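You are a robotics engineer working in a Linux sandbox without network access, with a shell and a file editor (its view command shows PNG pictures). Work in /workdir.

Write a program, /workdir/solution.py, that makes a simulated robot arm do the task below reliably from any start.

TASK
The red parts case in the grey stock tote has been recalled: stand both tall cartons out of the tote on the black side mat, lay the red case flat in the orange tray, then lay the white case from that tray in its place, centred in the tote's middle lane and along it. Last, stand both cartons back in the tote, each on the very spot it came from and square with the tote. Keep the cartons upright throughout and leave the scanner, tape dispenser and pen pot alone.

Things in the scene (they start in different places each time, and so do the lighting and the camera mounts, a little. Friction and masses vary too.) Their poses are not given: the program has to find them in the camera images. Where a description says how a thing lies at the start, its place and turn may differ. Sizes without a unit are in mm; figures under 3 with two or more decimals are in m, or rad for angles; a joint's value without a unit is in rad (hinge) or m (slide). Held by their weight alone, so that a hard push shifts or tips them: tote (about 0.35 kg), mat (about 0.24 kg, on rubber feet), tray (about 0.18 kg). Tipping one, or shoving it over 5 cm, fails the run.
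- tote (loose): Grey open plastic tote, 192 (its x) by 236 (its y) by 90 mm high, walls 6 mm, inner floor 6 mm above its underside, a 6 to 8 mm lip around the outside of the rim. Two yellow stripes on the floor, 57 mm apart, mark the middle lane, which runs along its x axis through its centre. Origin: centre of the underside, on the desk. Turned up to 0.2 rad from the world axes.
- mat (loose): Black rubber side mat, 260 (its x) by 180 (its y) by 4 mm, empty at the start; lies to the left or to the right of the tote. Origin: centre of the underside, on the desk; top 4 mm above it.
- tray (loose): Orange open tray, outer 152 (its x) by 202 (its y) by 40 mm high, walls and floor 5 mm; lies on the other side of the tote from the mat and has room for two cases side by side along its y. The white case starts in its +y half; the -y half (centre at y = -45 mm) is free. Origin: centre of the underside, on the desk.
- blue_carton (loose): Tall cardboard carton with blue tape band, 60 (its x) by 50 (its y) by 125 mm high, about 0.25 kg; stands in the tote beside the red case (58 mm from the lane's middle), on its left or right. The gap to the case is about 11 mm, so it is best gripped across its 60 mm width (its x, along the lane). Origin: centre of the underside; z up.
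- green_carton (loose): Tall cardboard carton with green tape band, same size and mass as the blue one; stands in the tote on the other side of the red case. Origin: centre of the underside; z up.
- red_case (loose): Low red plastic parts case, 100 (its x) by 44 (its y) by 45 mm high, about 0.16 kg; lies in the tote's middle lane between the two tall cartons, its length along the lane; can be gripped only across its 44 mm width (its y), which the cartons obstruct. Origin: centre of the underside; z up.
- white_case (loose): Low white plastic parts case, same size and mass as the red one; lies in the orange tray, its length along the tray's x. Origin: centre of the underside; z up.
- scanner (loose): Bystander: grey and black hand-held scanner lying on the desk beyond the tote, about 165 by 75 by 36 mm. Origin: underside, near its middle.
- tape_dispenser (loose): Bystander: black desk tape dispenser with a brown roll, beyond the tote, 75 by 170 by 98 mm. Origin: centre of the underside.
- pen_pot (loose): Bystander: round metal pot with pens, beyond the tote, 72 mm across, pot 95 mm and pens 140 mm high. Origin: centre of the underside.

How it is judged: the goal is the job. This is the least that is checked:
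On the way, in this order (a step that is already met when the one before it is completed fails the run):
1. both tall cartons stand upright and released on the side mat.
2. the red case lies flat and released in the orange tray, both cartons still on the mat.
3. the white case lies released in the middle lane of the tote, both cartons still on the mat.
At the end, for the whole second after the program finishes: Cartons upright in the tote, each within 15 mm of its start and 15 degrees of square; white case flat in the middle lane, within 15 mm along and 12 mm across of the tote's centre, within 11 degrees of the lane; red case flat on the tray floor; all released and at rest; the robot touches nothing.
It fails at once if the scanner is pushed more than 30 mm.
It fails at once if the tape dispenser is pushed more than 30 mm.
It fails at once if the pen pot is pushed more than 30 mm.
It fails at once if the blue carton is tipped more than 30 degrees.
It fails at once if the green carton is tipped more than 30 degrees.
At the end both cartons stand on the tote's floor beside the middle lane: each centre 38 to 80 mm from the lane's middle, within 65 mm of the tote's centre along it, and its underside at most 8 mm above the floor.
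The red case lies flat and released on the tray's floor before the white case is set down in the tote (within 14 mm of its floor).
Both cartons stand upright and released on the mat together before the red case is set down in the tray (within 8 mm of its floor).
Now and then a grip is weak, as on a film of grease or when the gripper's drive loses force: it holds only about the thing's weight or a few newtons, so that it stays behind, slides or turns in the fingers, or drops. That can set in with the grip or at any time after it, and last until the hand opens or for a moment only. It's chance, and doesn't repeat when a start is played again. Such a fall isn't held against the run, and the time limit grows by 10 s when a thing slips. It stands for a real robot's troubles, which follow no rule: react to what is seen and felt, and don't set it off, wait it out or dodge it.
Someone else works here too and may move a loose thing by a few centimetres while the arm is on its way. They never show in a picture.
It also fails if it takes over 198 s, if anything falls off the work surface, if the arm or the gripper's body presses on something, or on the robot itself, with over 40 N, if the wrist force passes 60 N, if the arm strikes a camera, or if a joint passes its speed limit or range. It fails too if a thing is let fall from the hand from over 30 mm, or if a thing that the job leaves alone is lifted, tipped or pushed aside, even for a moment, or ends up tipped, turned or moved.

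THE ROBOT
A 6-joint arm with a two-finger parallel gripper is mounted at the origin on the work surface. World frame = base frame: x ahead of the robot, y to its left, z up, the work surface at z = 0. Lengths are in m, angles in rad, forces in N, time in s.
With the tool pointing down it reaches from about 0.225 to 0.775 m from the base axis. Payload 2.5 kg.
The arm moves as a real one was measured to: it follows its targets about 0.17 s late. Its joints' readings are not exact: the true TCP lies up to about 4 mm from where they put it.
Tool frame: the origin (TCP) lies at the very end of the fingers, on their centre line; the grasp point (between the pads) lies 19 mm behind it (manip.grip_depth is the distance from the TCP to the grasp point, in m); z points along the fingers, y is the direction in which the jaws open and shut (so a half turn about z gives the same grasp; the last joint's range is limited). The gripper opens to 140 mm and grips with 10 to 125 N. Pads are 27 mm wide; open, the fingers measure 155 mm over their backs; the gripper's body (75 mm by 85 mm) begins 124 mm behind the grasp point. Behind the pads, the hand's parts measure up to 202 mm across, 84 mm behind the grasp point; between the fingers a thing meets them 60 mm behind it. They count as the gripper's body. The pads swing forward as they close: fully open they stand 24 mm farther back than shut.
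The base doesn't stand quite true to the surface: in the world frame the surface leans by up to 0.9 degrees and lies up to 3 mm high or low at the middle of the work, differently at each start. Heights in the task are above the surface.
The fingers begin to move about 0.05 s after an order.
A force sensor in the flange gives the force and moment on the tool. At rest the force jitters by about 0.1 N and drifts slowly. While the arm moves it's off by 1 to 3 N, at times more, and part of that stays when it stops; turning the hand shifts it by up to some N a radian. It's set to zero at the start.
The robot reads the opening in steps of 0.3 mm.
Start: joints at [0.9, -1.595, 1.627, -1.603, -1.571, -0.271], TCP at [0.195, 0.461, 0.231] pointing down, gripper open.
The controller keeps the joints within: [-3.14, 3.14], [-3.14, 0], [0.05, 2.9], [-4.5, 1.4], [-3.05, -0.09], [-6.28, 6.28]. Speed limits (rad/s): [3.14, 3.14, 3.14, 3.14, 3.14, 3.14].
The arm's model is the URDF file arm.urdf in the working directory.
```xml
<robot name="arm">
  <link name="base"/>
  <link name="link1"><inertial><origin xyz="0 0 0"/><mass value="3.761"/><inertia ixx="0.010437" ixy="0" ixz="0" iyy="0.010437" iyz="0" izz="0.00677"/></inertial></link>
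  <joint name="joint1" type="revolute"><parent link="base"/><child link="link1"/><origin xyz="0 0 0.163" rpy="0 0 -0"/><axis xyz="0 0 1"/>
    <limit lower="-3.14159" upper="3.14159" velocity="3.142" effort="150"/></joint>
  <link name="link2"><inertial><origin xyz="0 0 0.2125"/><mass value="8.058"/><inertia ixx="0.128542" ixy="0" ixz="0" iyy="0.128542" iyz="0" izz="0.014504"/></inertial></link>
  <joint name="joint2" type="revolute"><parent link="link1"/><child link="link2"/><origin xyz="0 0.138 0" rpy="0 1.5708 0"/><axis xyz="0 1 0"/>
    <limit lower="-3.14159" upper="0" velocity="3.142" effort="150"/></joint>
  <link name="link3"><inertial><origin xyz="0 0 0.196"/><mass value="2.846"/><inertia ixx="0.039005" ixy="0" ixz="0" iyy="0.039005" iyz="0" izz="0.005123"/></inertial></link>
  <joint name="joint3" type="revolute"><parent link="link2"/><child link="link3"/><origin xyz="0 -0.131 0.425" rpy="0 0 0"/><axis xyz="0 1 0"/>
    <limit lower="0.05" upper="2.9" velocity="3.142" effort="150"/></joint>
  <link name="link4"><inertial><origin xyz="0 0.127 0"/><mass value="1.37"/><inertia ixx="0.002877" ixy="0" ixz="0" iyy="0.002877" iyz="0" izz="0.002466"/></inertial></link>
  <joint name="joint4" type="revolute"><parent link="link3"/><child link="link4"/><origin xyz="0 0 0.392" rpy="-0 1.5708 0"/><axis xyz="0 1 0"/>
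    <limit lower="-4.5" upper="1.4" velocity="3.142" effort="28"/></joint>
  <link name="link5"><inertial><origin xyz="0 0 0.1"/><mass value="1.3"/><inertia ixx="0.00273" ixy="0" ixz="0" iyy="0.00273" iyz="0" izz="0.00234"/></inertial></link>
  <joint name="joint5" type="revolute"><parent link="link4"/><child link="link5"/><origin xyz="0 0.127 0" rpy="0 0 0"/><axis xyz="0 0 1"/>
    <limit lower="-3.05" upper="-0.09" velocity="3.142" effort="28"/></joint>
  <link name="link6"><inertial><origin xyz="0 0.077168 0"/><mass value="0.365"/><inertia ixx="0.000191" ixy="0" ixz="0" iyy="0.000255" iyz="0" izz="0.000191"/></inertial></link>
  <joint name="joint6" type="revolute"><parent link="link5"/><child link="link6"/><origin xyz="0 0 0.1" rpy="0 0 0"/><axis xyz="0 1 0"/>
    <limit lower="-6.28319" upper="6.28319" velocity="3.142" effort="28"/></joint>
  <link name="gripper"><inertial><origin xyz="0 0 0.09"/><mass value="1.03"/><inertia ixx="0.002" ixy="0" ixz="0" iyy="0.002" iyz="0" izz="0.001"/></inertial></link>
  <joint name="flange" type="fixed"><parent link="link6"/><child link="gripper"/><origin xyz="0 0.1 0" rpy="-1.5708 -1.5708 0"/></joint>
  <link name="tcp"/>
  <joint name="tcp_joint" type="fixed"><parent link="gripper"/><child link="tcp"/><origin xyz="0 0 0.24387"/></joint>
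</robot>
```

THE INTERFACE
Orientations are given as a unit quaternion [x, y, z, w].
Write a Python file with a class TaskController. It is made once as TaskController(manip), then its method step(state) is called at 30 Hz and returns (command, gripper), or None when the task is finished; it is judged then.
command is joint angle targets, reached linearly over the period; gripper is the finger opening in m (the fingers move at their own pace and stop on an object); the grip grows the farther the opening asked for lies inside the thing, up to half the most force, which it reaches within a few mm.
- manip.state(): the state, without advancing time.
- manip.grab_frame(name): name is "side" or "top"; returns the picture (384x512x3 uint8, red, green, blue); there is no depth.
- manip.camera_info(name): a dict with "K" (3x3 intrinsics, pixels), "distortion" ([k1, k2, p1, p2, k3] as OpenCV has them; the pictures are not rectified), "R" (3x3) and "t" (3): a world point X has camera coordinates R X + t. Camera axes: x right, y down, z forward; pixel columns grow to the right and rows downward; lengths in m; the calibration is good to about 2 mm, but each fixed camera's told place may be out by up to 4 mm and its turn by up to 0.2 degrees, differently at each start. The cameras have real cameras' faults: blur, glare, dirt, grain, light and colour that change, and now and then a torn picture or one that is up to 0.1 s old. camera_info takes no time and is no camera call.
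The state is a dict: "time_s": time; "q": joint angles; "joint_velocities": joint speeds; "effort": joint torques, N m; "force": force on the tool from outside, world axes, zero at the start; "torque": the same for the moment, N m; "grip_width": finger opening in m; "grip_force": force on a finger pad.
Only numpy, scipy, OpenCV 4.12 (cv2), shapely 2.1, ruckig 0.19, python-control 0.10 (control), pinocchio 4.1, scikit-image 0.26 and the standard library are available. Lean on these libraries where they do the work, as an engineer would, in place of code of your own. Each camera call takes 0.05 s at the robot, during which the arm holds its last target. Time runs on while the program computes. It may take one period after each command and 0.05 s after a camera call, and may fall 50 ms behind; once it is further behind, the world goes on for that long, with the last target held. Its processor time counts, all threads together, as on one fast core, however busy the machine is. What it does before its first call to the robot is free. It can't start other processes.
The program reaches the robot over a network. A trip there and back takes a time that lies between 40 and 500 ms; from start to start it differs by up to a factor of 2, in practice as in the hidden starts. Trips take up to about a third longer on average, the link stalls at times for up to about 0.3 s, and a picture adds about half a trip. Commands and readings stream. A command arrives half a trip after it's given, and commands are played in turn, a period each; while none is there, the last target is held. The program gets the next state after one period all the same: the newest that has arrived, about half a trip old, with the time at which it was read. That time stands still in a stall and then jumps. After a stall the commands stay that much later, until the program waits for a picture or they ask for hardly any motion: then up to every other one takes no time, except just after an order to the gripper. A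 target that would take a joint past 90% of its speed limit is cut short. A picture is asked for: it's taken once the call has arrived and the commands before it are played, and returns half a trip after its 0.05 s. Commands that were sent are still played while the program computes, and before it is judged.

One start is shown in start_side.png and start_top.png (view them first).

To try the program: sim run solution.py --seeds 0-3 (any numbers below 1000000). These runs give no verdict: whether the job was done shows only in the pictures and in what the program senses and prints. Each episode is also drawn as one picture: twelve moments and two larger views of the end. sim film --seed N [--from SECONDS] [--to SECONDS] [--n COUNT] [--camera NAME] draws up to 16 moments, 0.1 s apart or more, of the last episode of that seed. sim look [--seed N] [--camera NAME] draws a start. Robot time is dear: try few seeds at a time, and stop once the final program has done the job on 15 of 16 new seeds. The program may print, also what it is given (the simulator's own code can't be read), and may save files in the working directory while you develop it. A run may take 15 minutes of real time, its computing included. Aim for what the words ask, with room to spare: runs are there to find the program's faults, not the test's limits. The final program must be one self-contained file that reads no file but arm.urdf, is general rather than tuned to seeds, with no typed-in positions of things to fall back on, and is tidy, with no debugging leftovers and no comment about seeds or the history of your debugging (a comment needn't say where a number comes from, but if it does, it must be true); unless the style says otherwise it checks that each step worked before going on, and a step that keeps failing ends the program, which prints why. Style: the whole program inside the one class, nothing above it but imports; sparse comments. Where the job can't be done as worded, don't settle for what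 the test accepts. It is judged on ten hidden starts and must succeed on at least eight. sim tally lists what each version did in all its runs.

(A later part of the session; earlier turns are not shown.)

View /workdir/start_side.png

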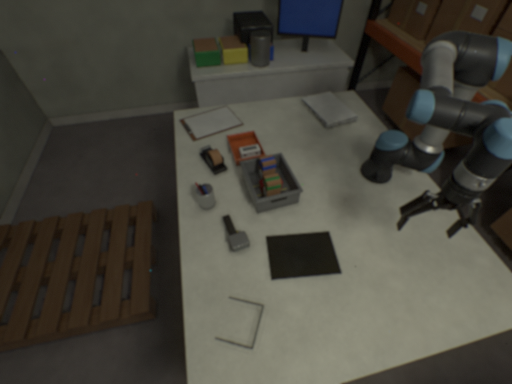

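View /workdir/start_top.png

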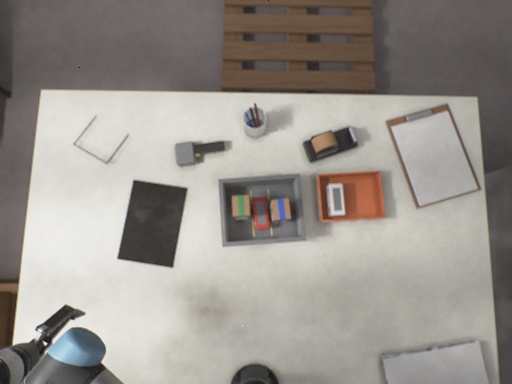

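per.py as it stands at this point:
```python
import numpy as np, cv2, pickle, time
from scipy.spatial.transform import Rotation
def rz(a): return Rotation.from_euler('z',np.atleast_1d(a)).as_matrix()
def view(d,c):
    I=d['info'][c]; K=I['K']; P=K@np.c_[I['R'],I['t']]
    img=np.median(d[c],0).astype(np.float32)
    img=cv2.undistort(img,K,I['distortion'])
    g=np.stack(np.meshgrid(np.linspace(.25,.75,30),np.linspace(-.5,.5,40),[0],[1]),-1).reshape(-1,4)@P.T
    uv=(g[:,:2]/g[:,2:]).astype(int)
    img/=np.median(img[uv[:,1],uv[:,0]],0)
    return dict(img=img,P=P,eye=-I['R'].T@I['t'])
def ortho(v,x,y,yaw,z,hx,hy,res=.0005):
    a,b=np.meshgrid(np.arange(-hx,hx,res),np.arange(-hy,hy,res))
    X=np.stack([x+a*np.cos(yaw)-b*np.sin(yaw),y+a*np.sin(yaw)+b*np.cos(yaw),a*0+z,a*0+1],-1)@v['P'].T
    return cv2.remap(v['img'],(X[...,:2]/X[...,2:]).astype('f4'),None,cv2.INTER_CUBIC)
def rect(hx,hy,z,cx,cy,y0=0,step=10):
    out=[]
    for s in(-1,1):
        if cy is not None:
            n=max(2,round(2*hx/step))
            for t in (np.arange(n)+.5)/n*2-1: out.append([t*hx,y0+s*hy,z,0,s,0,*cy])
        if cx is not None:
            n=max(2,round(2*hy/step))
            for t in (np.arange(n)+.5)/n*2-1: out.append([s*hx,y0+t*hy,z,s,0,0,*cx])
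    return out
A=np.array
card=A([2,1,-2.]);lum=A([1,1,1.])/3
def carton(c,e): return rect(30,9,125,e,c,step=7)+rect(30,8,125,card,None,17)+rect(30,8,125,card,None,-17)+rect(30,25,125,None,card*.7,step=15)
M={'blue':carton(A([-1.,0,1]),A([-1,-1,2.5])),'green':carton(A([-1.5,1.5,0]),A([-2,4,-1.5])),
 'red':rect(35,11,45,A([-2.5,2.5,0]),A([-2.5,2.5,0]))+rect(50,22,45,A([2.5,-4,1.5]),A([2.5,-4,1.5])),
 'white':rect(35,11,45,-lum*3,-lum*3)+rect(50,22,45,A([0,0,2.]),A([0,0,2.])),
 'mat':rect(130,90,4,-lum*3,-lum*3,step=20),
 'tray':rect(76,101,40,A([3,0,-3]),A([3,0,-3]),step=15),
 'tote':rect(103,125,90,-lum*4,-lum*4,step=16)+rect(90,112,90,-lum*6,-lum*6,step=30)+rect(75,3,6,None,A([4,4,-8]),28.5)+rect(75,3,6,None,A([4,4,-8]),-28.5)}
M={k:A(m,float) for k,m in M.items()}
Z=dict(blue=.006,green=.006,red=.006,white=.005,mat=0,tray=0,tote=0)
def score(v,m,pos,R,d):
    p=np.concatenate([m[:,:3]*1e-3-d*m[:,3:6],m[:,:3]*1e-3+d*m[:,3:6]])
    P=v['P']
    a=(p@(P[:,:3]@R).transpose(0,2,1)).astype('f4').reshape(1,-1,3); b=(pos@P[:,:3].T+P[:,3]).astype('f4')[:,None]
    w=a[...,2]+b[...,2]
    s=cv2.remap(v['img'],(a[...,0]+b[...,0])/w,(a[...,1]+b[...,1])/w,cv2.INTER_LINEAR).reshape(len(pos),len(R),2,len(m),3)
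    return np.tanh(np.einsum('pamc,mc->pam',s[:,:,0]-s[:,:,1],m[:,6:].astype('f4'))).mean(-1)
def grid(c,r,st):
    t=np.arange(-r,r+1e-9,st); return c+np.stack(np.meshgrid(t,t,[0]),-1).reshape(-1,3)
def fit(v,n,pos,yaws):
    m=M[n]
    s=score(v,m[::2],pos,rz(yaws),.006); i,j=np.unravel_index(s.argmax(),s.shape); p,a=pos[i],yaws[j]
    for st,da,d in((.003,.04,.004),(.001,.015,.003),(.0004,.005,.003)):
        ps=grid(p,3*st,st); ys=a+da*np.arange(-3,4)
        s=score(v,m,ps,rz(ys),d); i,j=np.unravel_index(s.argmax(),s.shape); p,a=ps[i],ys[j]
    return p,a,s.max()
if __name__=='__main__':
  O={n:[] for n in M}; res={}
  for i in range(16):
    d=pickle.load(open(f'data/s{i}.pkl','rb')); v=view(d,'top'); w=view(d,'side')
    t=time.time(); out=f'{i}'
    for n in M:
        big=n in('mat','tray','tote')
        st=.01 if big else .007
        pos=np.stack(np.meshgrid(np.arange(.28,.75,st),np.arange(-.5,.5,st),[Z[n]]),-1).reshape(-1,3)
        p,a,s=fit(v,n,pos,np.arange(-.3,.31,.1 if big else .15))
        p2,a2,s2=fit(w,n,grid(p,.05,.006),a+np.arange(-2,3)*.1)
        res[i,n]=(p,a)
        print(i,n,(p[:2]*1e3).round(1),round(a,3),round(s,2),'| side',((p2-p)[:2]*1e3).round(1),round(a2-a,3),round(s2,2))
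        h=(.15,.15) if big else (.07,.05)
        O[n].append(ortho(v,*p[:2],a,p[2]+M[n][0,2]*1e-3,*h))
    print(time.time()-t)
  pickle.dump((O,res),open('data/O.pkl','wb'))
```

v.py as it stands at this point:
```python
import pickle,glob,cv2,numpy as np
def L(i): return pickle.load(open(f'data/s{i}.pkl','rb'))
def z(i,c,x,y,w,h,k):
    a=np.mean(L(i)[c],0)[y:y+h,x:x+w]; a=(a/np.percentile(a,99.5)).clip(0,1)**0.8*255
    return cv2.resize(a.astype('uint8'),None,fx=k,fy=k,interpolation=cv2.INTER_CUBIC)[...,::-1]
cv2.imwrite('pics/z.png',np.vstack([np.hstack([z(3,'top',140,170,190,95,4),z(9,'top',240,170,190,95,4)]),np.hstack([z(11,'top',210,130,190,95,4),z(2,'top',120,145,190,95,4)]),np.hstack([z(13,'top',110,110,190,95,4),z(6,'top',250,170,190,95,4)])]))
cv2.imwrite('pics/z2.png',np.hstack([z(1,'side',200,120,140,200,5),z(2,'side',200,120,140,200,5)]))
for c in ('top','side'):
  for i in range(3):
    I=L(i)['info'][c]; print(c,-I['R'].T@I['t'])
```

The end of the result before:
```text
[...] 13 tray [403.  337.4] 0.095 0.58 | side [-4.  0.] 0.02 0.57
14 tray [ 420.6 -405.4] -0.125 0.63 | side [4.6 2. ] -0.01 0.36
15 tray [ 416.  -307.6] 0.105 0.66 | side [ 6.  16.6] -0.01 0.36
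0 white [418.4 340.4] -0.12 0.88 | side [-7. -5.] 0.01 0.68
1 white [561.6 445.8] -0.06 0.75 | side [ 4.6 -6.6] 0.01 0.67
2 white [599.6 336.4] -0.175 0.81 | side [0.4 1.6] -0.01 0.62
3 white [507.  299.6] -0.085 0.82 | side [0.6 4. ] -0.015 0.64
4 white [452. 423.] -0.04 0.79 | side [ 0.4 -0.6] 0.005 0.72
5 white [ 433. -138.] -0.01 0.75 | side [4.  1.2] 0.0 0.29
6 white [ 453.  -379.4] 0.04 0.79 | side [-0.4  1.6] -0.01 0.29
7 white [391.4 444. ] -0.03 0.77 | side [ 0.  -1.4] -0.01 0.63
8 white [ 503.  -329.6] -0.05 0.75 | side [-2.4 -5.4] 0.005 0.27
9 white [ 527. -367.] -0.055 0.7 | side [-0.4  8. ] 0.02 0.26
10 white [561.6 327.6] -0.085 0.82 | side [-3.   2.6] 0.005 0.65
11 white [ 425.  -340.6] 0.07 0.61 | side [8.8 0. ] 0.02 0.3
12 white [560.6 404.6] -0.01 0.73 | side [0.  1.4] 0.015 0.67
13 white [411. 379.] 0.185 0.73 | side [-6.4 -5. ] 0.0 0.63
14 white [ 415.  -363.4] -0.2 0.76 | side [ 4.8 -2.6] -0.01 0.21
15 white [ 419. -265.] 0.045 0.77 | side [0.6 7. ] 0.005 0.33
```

```bash
cd /workdir; cat > v.py <<'E'
import pickle,numpy as np,matplotlib.pyplot as plt
O,res=pickle.load(open('data/O.pkl','rb'))
f,ax=plt.subplots(4,4,figsize=(18,14))
good=[1,2,5,6,7,8,9,10,11,13,14,15]
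for k,n in enumerate(['blue','green','red','white']):
    a=np.mean(O[n],0); ax[0,k].imshow((a/1.3).clip(0,1),extent=(-70,70,50,-50))
    for c in range(3):
        ax[1,k].plot(np.arange(-70,70,.5),a[95:105,:,c].mean(0),'rgb'[c]); ax[2,k].plot(np.arange(-50,50,.5),a[:,120:160,c].mean(1),'rgb'[c])
    ax[1,k].grid();ax[2,k].grid()
a=np.mean([O['tote'][i] for i in good],0); ax[3,0].imshow(a.clip(0,1),extent=(-150,150,150,-150))
ax[3,1].plot(np.arange(-150,150,.5),a[200:400].mean((0,2)));ax[3,1].plot(np.arange(-150,150,.5),a[:,200:400].mean((1,2)));ax[3,1].grid()
a=np.mean(O['tray'],0); ax[3,2].imshow(a.clip(0,1),extent=(-150,150,150,-150))
a=a[...,0]-a[...,2];ax[3,3].plot(np.arange(-150,150,.5),a[150:250].mean(0));ax[3,3].plot(np.arange(-150,150,.5),a[:,200:400].mean(1));ax[3,3].grid()
plt.tight_layout();plt.savefig('pics/z.png',dpi=85)
E
python3 v.py
```

View /workdir/pics/z.png

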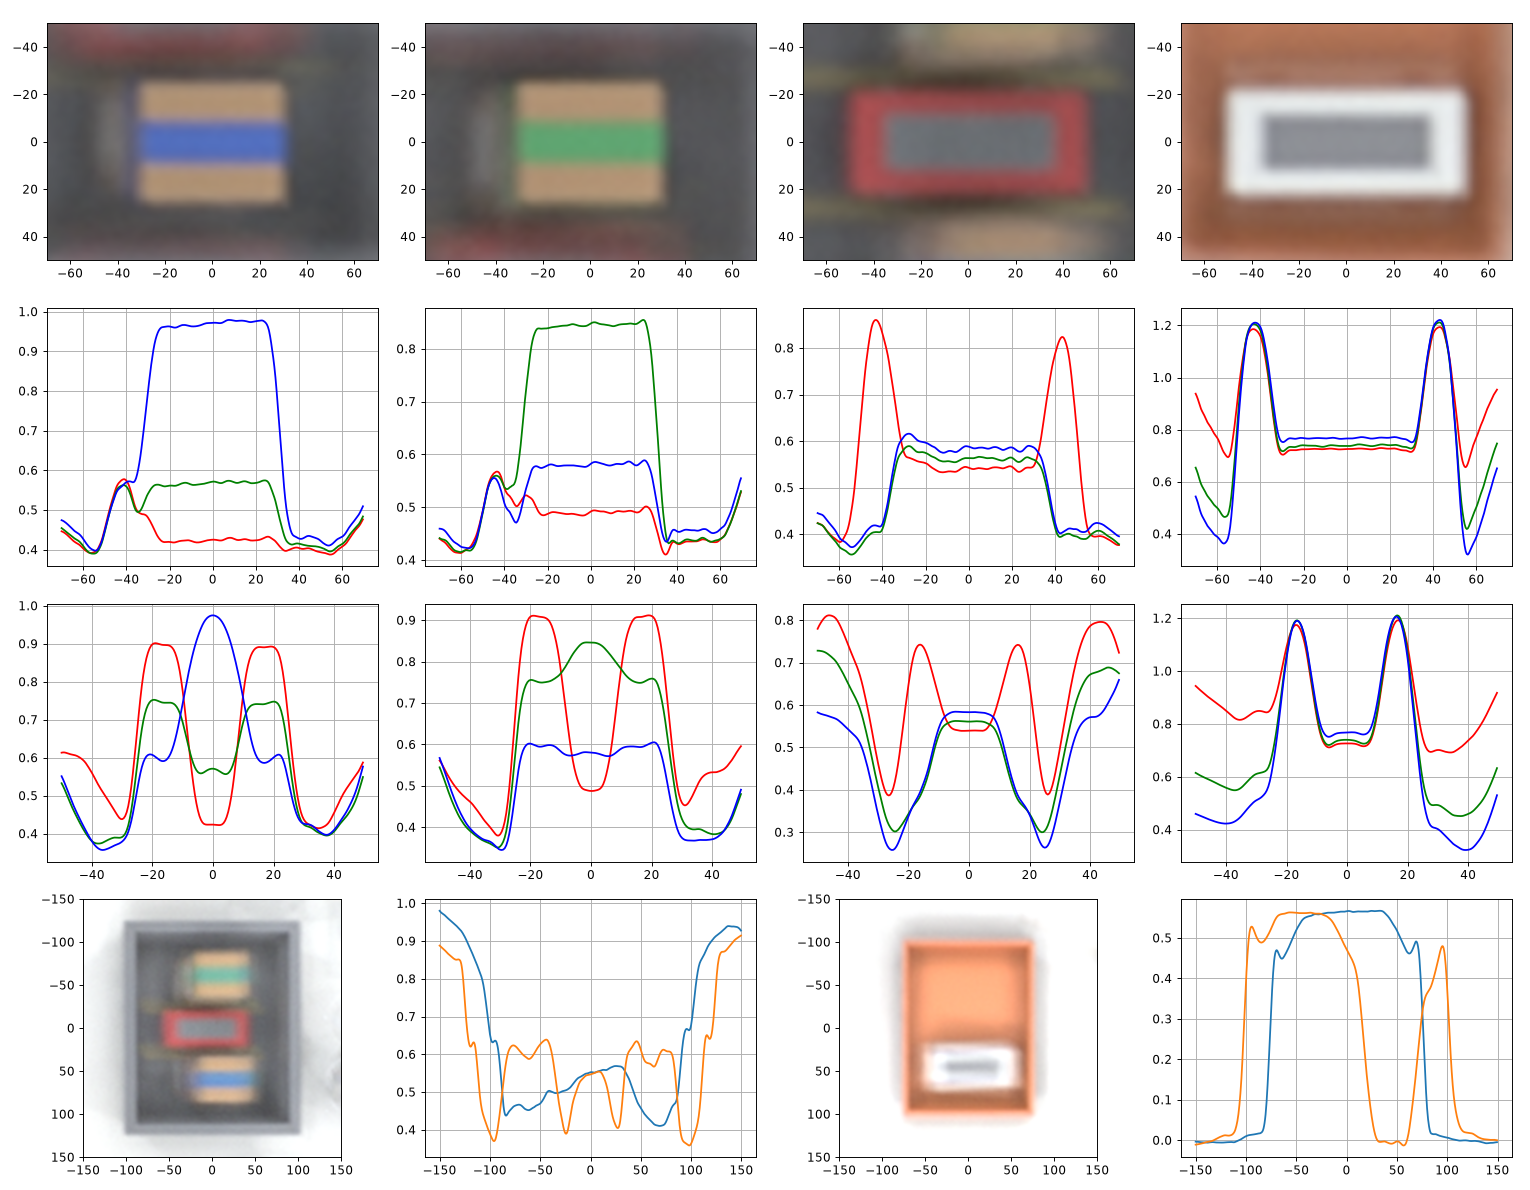

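```bash
cd /workdir; cat > v.py <<'E'
from per import *
import matplotlib.pyplot as plt
M['tote']=A(rect(102,125,90,-lum*4,-lum*4,step=16)+rect(90,112,90,-lum*6,-lum*6,step=16)+rect(75,3,6,None,A([5,5,-10]),28.5)+rect(75,3,6,None,A([5,5,-10]),-28.5),float)
O,res=pickle.load(open('data/O.pkl','rb'))
f,ax=plt.subplots(4,4,figsize=(17,17)); S=[]
for i in range(16):
    d=pickle.load(open(f'data/s{i}.pkl','rb')); v=view(d,'top'); m=M['tote']
    p=res[i,'red'][0]*[1,1,0]; a=res[i,'red'][1]
    for st,n,da,dd in((.004,12,.035,.0035),(.0015,3,.012,.003),(.0005,3,.004,.003)):
        ps=grid(p,n*st,st); ys=a+da*np.arange(-4,5)
        s=score(v,m,ps,rz(ys),dd); k,j=np.unravel_index(s.argmax(),s.shape); p,a=ps[k],ys[j]
    print(i,p.round(4),round(a,3),s.max().round(2),[(1e3*(res[i,n][0]-p)@rz(a)[0])[:2].round(1).tolist()+[round(float(res[i,n][1]-a),2)] for n in('red','blue','green')])
    x=ax.flat[i]; x.imshow(ortho(v,*p[:2],a,.09,.14,.14).clip(0,1),extent=(-140,140,140,-140)); x.plot([-102,102,102,-102,-102],[-125,-125,125,125,-125],'r',lw=.4);x.plot([-90,90,90,-90,-90],[-112,-112,112,112,-112],'r',lw=.4); x.axis('off')
plt.tight_layout();plt.savefig('pics/z.png',dpi=85)
E
python3 v.py
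```

View /workdir/pics/z.png

```text
0 [ 0.6304 -0.0751  0.    ] -0.198 0.34 [[-4.2, 0.7, 0.01], [-13.2, 58.7, 0.03], [2.2, -60.7, -0.04]]
1 [0.591  0.1025 0.    ] 0.178 0.48 [[-2.1, -0.1, 0.03], [-1.1, -60.3, -0.03], [10.8, 57.5, 0.04]]
2 [ 0.5885 -0.0219  0.    ] -0.161 0.5 [[-0.7, 1.4, -0.0], [6.4, 57.3, 0.03], [4.8, -60.1, -0.01]]
3 [ 0.4995 -0.022   0.    ] 0.028 0.49 [[5.5, -1.2, 0.03], [4.3, -58.1, -0.0], [0.8, 59.4, -0.05]]
4 [0.5459 0.0565 0.    ] -0.181 0.56 [[5.3, 1.5, 0.02], [9.0, 62.7, 0.04], [14.8, -58.2, 0.02]]
5 [ 0.6701 -0.0801  0.    ] -0.089 0.44 [[-3.6, 1.2, 0.0], [-0.4, -59.2, -0.01], [15.1, 58.7, -0.0]]
6 [ 0.537  -0.1284  0.    ] -0.046 0.63 [[-4.9, -2.2, 0.02], [15.9, 58.8, -0.04], [-8.9, -58.5, 0.01]]
7 [ 0.6449 -0.0109  0.    ] -0.104 0.45 [[-3.5, 0.1, -0.03], [-1.5, 57.7, 0.03], [8.7, -59.1, -0.04]]
8 [0.5279 0.0309 0.    ] 0.118 0.48 [[-4.6, -1.0, -0.02], [-8.0, 59.5, -0.03], [3.2, -58.7, 0.03]]
9 [ 0.521  -0.0895  0.    ] 0.113 0.55 [[4.3, 2.0, 0.01], [11.6, 61.0, -0.02], [7.3, -59.7, -0.03]]
10 [ 0.4859 -0.0819  0.    ] -0.14 0.54 [[3.7, -1.0, 0.0], [8.6, 58.7, -0.02], [7.8, -61.6, -0.04]]
11 [ 0.6406 -0.0096  0.    ] -0.186 0.37 [[-3.1, 0.4, -0.0], [-6.3, 57.4, 0.0], [1.2, -56.1, 0.03]]
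12 [ 0.632 -0.024  0.   ] -0.132 0.44 [[5.7, 2.8, -0.02], [-8.4, 59.0, -0.0], [12.9, -58.8, 0.02]]
13 [0.6795 0.1121 0.    ] -0.096 0.52 [[5.2, 3.0, 0.01], [1.3, 60.9, -0.01], [-9.2, -56.2, -0.03]]
14 [ 0.6505 -0.02    0.    ] 0.15 0.4 [[4.4, -0.7, 0.0], [3.6, -57.2, -0.03], [6.7, 57.2, -0.01]]
15 [0.6496 0.0359 0.    ] -0.191 0.46 [[4.0, 0.3, 0.02], [11.6, 55.7, -0.01], [-8.6, -58.6, 0.01]]
```

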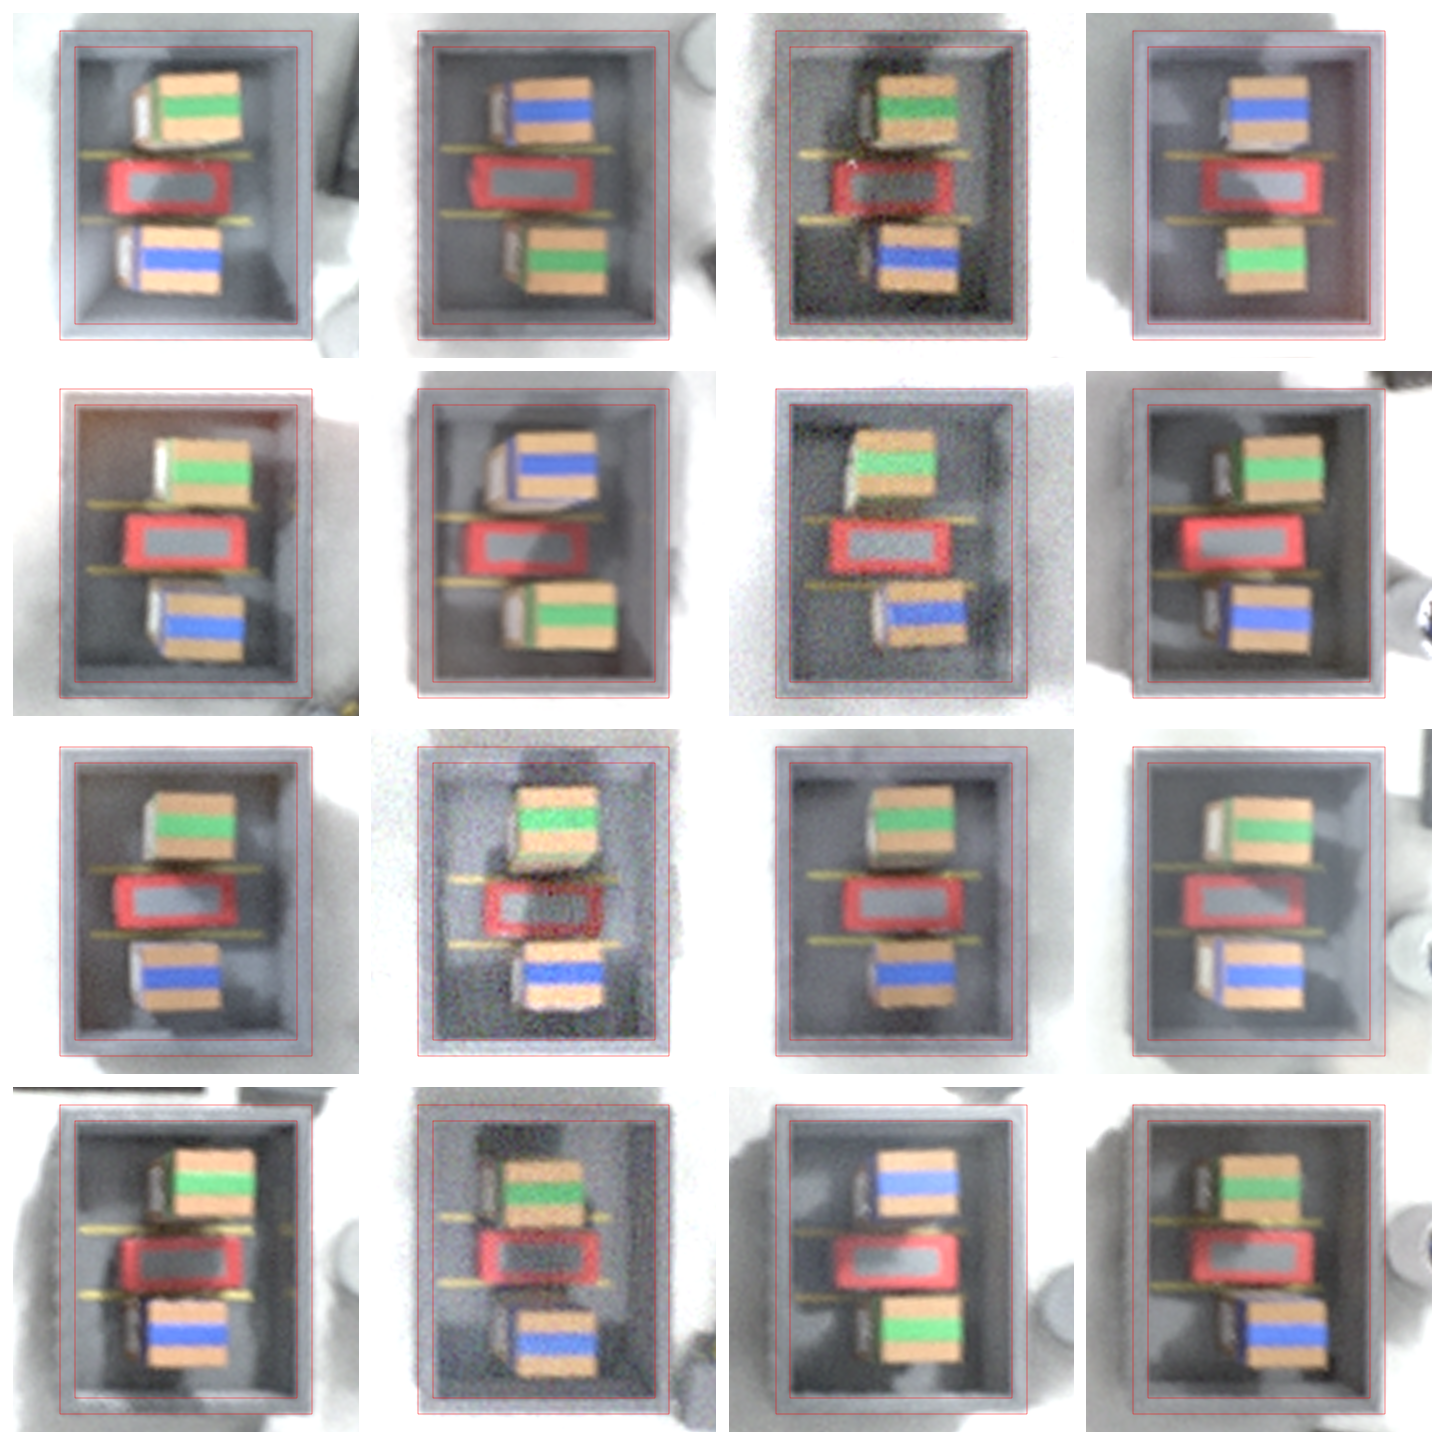

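```bash
cd /workdir; cat > solution.py <<'E'
from collections import namedtuple

import cv2
import numpy as np
import pinocchio as pin
import ruckig
from scipy.spatial.transform import Rotation


class TaskController:
    class Failure(Exception):
        pass

    Pose = namedtuple("Pose", "p yaw score")
    View = namedtuple("View", "image P eye")

    DT = 1 / 30
    CARTONS = ("blue", "green")
    FLOOR = {"tote": 0.006, "mat": 0.004, "tray": 0.005}

    def __init__(self, manip):
        cv2.setNumThreads(1)
        self.model = pin.buildModelFromUrdf("arm.urdf")
        self.data = self.model.createData()
        self.tcp_id = self.model.getFrameId("tcp")
        self.edges = self.edge_models()
        self.manip = manip
        self.seen = {}
        self.site = {"blue": "tote", "green": "tote", "red": "tote", "white": "tray"}
        self.opening = 0.14
        self.job = self.run()

    def step(self, state):
        self.state = state
        try:
            next(self.job)
        except StopIteration:
            return None
        except self.Failure as why:
            self.say(f"giving up: {why}")
            return None
        return self.q.copy(), self.opening

    def say(self, text):
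        print(f"{self.state['time_s']:6.1f} s  {text}")

    @staticmethod
    def rz(yaw):
        return Rotation.from_euler("z", yaw).as_matrix()

    @staticmethod
    def edge_models():
        def rect(hx, hy, z, ends, sides, y0=0, step=10):
            rows = []
            for s in (-1, 1):
                if sides is not None:
                    n = max(2, round(2 * hx / step))
                    rows += [[t * hx, y0 + s * hy, z, 0, s, 0, *sides] for t in (2 * np.arange(n) + 1) / n - 1]
                if ends is not None:
                    n = max(2, round(2 * hy / step))
                    rows += [[s * hx, y0 + t * hy, z, s, 0, 0, *ends] for t in (2 * np.arange(n) + 1) / n - 1]
            return rows

        def carton(band_end, band_side):
            card = np.array([2, 1, -2])
            return (rect(30, 10, 125, band_end, band_side, step=7) + rect(30, 7, 125, card, None, 17)
                    + rect(30, 7, 125, card, None, -17) + rect(30, 25, 125, None, 0.7 * card, step=15))

        dark, yellow = -np.ones(3), (5, 5, -10)
        models = {
            "blue": carton((-1, -1, 2.5), (-1, 0, 1)),
            "green": carton((-2, 4, -1.5), (-1.5, 1.5, 0)),
            "red": rect(35, 11, 45, *[(-2.5, 2.5, 0)] * 2) + rect(50, 22, 45, *[(2.5, -4, 1.5)] * 2),
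            "white": rect(35, 11, 45, dark, dark) + rect(50, 22, 45, *[(0, 0, 2)] * 2),
            "mat": rect(130, 90, 4, dark, dark, step=20),
            "tray": rect(76, 101, 40, *[(3, 0, -3)] * 2, step=15),
            "tote": (rect(102, 125, 90, 1.3 * dark, 1.3 * dark, step=16) + rect(90, 112, 90, 2 * dark, 2 * dark, step=16)
                     + rect(75, 3, 6, None, yellow, 28.5) + rect(75, 3, 6, None, yellow, -28.5)),
        }
        return {name: np.array(rows) * ([1e-3] * 3 + [1] * 6) for name, rows in models.items()}

    def view(self, camera, count):
        info = self.manip.camera_info(camera)
        frames = [self.manip.grab_frame(camera) for _ in range(count)]
        image = cv2.undistort(np.mean(frames, 0, dtype="f4"), info["K"], info["distortion"])
        P = info["K"] @ np.c_[info["R"], info["t"]]
        desk = self.grid([0.5, 0, 0], 0.25, 0.02, 0.5) @ P[:, :3].T + P[:, 3]
        u, v = (desk[:, :2] / desk[:, 2:]).astype(int).T
        image /= np.percentile(image[v, u], 60, axis=0).astype("f4")
        return self.View(image, P, -info["R"].T @ info["t"])

    @staticmethod
    def grid(centre, reach, step, reach_y=None):
        axes = [step * np.arange(-round(r / step), round(r / step) + 1) for r in (reach, reach_y or reach)]
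        return np.asarray(centre) + np.stack(np.meshgrid(*axes, [0]), -1).reshape(-1, 3)

    def score(self, view, edges, places, turns, d):
        points = np.vstack([edges[:, :3] - d * edges[:, 3:6], edges[:, :3] + d * edges[:, 3:6]])
        a = (points @ (view.P[:, :3] @ turns).transpose(0, 2, 1)).astype("f4").reshape(1, -1, 3)
        b = (places @ view.P[:, :3].T + view.P[:, 3]).astype("f4")[:, None]
        w = a[..., 2] + b[..., 2]
        rgb = cv2.remap(view.image, (a[..., 0] + b[..., 0]) / w, (a[..., 1] + b[..., 1]) / w, cv2.INTER_LINEAR)
        rgb = rgb.reshape(len(places), len(turns), 2, len(edges), 3)
        return np.tanh(np.einsum("ptec,ec->pte", rgb[:, :, 0] - rgb[:, :, 1], edges[:, 6:].astype("f4"))).mean(-1)

    def fit(self, view, name, places, yaws, d=0.004):
        def best(edges, places, yaws, d):
            s = self.score(view, edges, places, self.rz(yaws), d)
            i, j = np.unravel_index(s.argmax(), s.shape)
            return self.Pose(places[i], yaws[j], s[i, j])

        edges = self.edges[name]
        pose = best(edges, places, yaws, d)
        for step, turn in ((0.003, 0.03), (0.001, 0.012), (0.0004, 0.004)):
            pose = best(edges, self.grid(pose.p, 3 * step, step), pose.yaw + turn * np.arange(-3, 4), 0.003)
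        return pose

    def refit(self, view, name, near, reach=0.06):
        turn = 0.04 if name in self.FLOOR else 0.1
        return self.fit(view, name, self.grid(near.p, reach, 0.004), near.yaw + turn * np.arange(-4, 5))

    def survey(self):
        top = self.view("top", 3)
        for name in ("mat", "tray", "blue", "green", "red", "white"):
            z = self.FLOOR.get(self.site.get(name), 0)
            self.seen[name] = self.fit(top, name, self.grid([0.525, 0, z], 0.25, 0.007, 0.52), np.arange(-2, 3) * 0.13, 0.006)
        red = self.seen["red"]
        self.seen["tote"] = self.refit(top, "tote", red._replace(p=red.p * [1, 1, 0]), 0.03)

    def look(self):
        top = self.view("top", 2)
        self.view("side", 1)
        for name in self.seen:
            old = self.seen[name]
            self.seen[name] = new = self.refit(top, name, old)
            if np.linalg.norm(new.p - old.p) > 0.0015:
                self.say(f"{name} {(new.p - old.p).round(4)} {new.yaw - old.yaw:.3f} {new.score:.2f}")

    def fk(self, q):
        pin.framesForwardKinematics(self.model, self.data, np.asarray(q))
        return self.data.oMf[self.tcp_id].copy()

    def ik(self, goal):
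        q = self.q.copy()
        for _ in range(20):
            error = pin.log6(self.fk(q).actInv(goal)).vector
            if np.abs(error).max() < 1e-6:
                return q
            q += np.linalg.solve(pin.computeFrameJacobian(self.model, self.data, q, self.tcp_id), error)
        raise self.Failure("a pose is out of reach")

    def hand(self, jaw):
        R = self.rz(jaw) @ np.array([[0, 1, 0], [1, 0, 0], [0, 0, -1.0]])
        return R if R[:, 1] @ self.fk(self.q).rotation[:, 1] >= 0 else R * [-1, -1, 1]

    def move(self, p, R=None, speed=0.45, stop=None):
        start = self.fk(self.q)
        shift = p - start.translation
        turn = pin.log3(start.rotation.T @ R) if R is not None else np.zeros(3)
        length = max(np.linalg.norm(shift), 0.3 * np.linalg.norm(turn), 1e-4)
        plan, path = ruckig.InputParameter(1), ruckig.Trajectory(1)
        plan.target_position = [length]
        plan.max_velocity, plan.max_acceleration, plan.max_jerk = [speed], [1.0], [6.0]
        ruckig.Ruckig(1).calculate(plan, path)
        for t in np.arange(self.DT, path.duration + self.DT, self.DT):
            s = path.at_time(min(t, path.duration))[0][0] / length
            self.q = self.ik(pin.SE3(start.rotation @ pin.exp3(s * turn), start.translation + s * shift))
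            yield
            if stop and stop():
                return False
        return True

    def wait(self, seconds):
        for _ in range(round(seconds / self.DT)):
            yield

    def settle(self):
        for _ in range(45):
            yield
            if np.abs(self.state["q"] - self.q).max() < 0.0015:
                break

    def at(self, p, z):
        return np.array([p[0], p[1], z])

    def park(self):
        here = self.fk(self.q).translation
        yield from self.move(np.array([0.24, np.clip(here[1], -0.25, 0.25), 0.25]))
        yield from self.settle()

    def transfer(self, name, site, local, turn):
        carton = name in self.CARTONS
        width, grip_z, carry = (0.06, 0.075, 0.22) if carton else (0.044, 0.015, 0.145)
        jaw = 0 if carton else np.pi / 2
        thing, base = self.seen[name], self.seen[site]
        self.say(f"{name} to {site}")
        self.opening = width + 0.028
        yield from self.move(self.at(thing.p, 0.18), self.hand(thing.yaw + jaw))
        yield from self.settle()
        self.view("top", 1), self.view("side", 1)
        f0 = self.state["force"]
        yield from self.move(thing.p + [0, 0, grip_z + 0.045], speed=0.15)
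        ok = yield from self.move(thing.p + [0, 0, grip_z], speed=0.04, stop=lambda: self.state["force"][2] - f0[2] > 10)
        if not ok:
            raise self.Failure("hit")
        yield from self.settle()
        self.opening = width - 0.01
        yield from self.wait(1.0)
        yield from self.move(self.at(thing.p, carry), speed=0.2)
        yield from self.settle()
        self.view("top", 1), self.view("side", 1)
        self.say(f"held {self.state['grip_width']:.4f} {self.state['grip_force']:.1f}")
        goal = base.p + self.rz(base.yaw) @ [*local, self.FLOOR[site]]
        yield from self.move(self.at(goal, carry), self.hand(base.yaw + turn + jaw), speed=0.35)
        yield from self.settle()
        self.view("top", 1), self.view("side", 1)
        self.say(f"held {self.state['grip_width']:.4f} {self.state['grip_force']:.1f}")
        yield from self.move(goal + [0, 0, grip_z + 0.012], speed=0.12)
        yield from self.settle()
        f0 = self.state["force"]
        yield from self.move(goal + [0, 0, grip_z - 0.012], speed=0.008, stop=lambda: self.state["force"][2] - f0[2] > 4)
        here = self.fk(self.state["q"]).translation
        self.say(f"touch {here[2] - goal[2] - grip_z:.4f}")
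        yield from self.move(here)
        yield from self.settle()
        self.opening = width + 0.022
        yield from self.wait(0.7)
        yield from self.move(self.at(goal, 0.18), speed=0.25)
        self.site[name] = site
        self.seen[name] = self.Pose(goal, base.yaw + turn, 0)
        yield from self.park()
        self.look()

    def run(self):
        self.q = np.array(self.state["q"])
        self.survey()
        self.view("side", 1)
        tote = self.seen["tote"]
        home = {n: ((self.seen[n].p - tote.p) @ self.rz(tote.yaw))[:2] for n in self.CARTONS}
        side = np.sign(self.seen["mat"].p[1] - tote.p[1])
        near, far = sorted(self.CARTONS, key=lambda n: -side * home[n][1])
        yield from self.transfer(near, "mat", (-0.04, 0.038 * side), 0)
        yield from self.transfer(far, "mat", (0.04, -0.038 * side), 0)
        yield from self.transfer("red", "tray", (0, -0.045), 0)
        yield from self.transfer("white", "tote", (0, 0), 0)
        yield from self.transfer(far, "tote", home[far], 0)
        yield from self.transfer(near, "tote", home[near], 0)
E
cat > tail.py <<'E'

import pickle, hashlib, atexit
Base = TaskController
class Spy:
    def __init__(s, m, log): s.m=m; s.log=log; s.grip_depth=m.grip_depth
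    def state(s): return s.m.state()
    def camera_info(s,c): return s.m.camera_info(c)
    def grab_frame(s,c):
        f=s.m.grab_frame(c); st=s.m.state()
        s.log['frames'].append((st['time_s'],c,f,st['q'],len(s.log['steps']))); return f
class TaskController(Base):
    def __init__(s, m):
        s.log={'frames':[],'steps':[],'say':[]}
        super().__init__(Spy(m,s.log))
        s.log['info']={c:m.camera_info(c) for c in('top','side')}
    def say(s,t):
        s.log['say'].append((s.state['time_s'],t)); super().say(t)
    def dump(s):
        h=hashlib.md5(np.array(s.log['info']['top']['t']).tobytes()).hexdigest()[:6]
        print('id',h); pickle.dump(s.log,open(f'data/r_{h}.pkl','wb'))
    def step(s, st):
        try: r=super().step(st)
        except Exception:
            s.dump(); raise
        if r is None or st['time_s']>196: s.dump(); return None
        s.log['steps'].append((dict(st),r[0],r[1],s.fk(st['q']).translation,s.fk(r[0]).translation))
        return r
E
cat > dev.sh <<'E'
cat solution.py tail.py > dev.py
sim run dev.py --seeds $1 > out.txt 2>&1
python3 - <<'P'
import re,os
seed=None
for l in open('out.txt'):
    m=re.match(r'seed (\d+)',l)
    if m: seed=m[1]
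    m=re.match(r'\s+id (\w+)',l)
    if m: os.replace(f'data/r_{m[1]}.pkl',f'data/run{seed}.pkl')
P
cat out.txt; cat out.txt >> all_out.txt
E
time bash dev.sh 0-1
```

```text
seed 0: ran (59.49 s, 0.97 s of it while the program computed)
  peaks (forces smoothed over 0.04 s; joint_speed as a share of its limit): {'wrist_N': 62.88, 'joint_speed': 0.42}
  printed:
       0.0 s  green to mat
       9.0 s  held 0.0589 62.8
      11.3 s  held 0.0589 62.9
      15.5 s  touch -0.0014
      18.7 s  green [0.0034 0.0006 0.    ] 0.004 0.38
      18.7 s  blue to mat
      26.6 s  held 0.0589 62.9
      29.0 s  held 0.0589 62.9
      33.3 s  touch -0.0017
      36.7 s  blue [0.0026 0.0004 0.    ] -0.012 0.51
      36.7 s  red to tray
      44.9 s  held 0.0419 64.2
      47.3 s  held 0.0419 64.2
      50.9 s  touch 0.0025
      54.7 s  red [0.001  0.0036 0.    ] -0.004 0.54
      54.7 s  white to tote
      59.4 s  giving up: hit
    id 3685b0
seed 1: ran (62.19 s, 0.87 s of it while the program computed)
  peaks (forces smoothed over 0.04 s; joint_speed as a share of its limit): {'wrist_N': 61.12, 'joint_speed': 0.76}
  printed:
       0.0 s  blue to mat
       9.0 s  held 0.0586 62.9
      11.7 s  held 0.0586 62.9
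      15.4 s  touch 0.0027
      19.1 s  blue [0.0006 0.003  0.    ] 0.004 0.36
      19.1 s  green to mat
      27.4 s  held 0.0586 62.8
      30.3 s  held 0.0586 62.8
      34.2 s  touch 0.0015
      38.0 s  green [-0.0006  0.0016  0.    ] 0.008 0.41
      38.0 s  red to tray
      46.6 s  held 0.0419 64.2
      48.8 s  held 0.0419 64.2
      52.5 s  touch 0.0009
      56.5 s  red [-0.002   0.0076  0.    ] -0.004 0.55
      56.5 s  white to tote
      62.0 s  giving up: hit
    id c765f8
seed 0 drawn, picture: /workdir/pics/film_18_0.png
seed 1 drawn, picture: /workdir/pics/film_18_1.png
2 run

real	0m58.466s
user	0m0.054s
sys	0m0.025s
```

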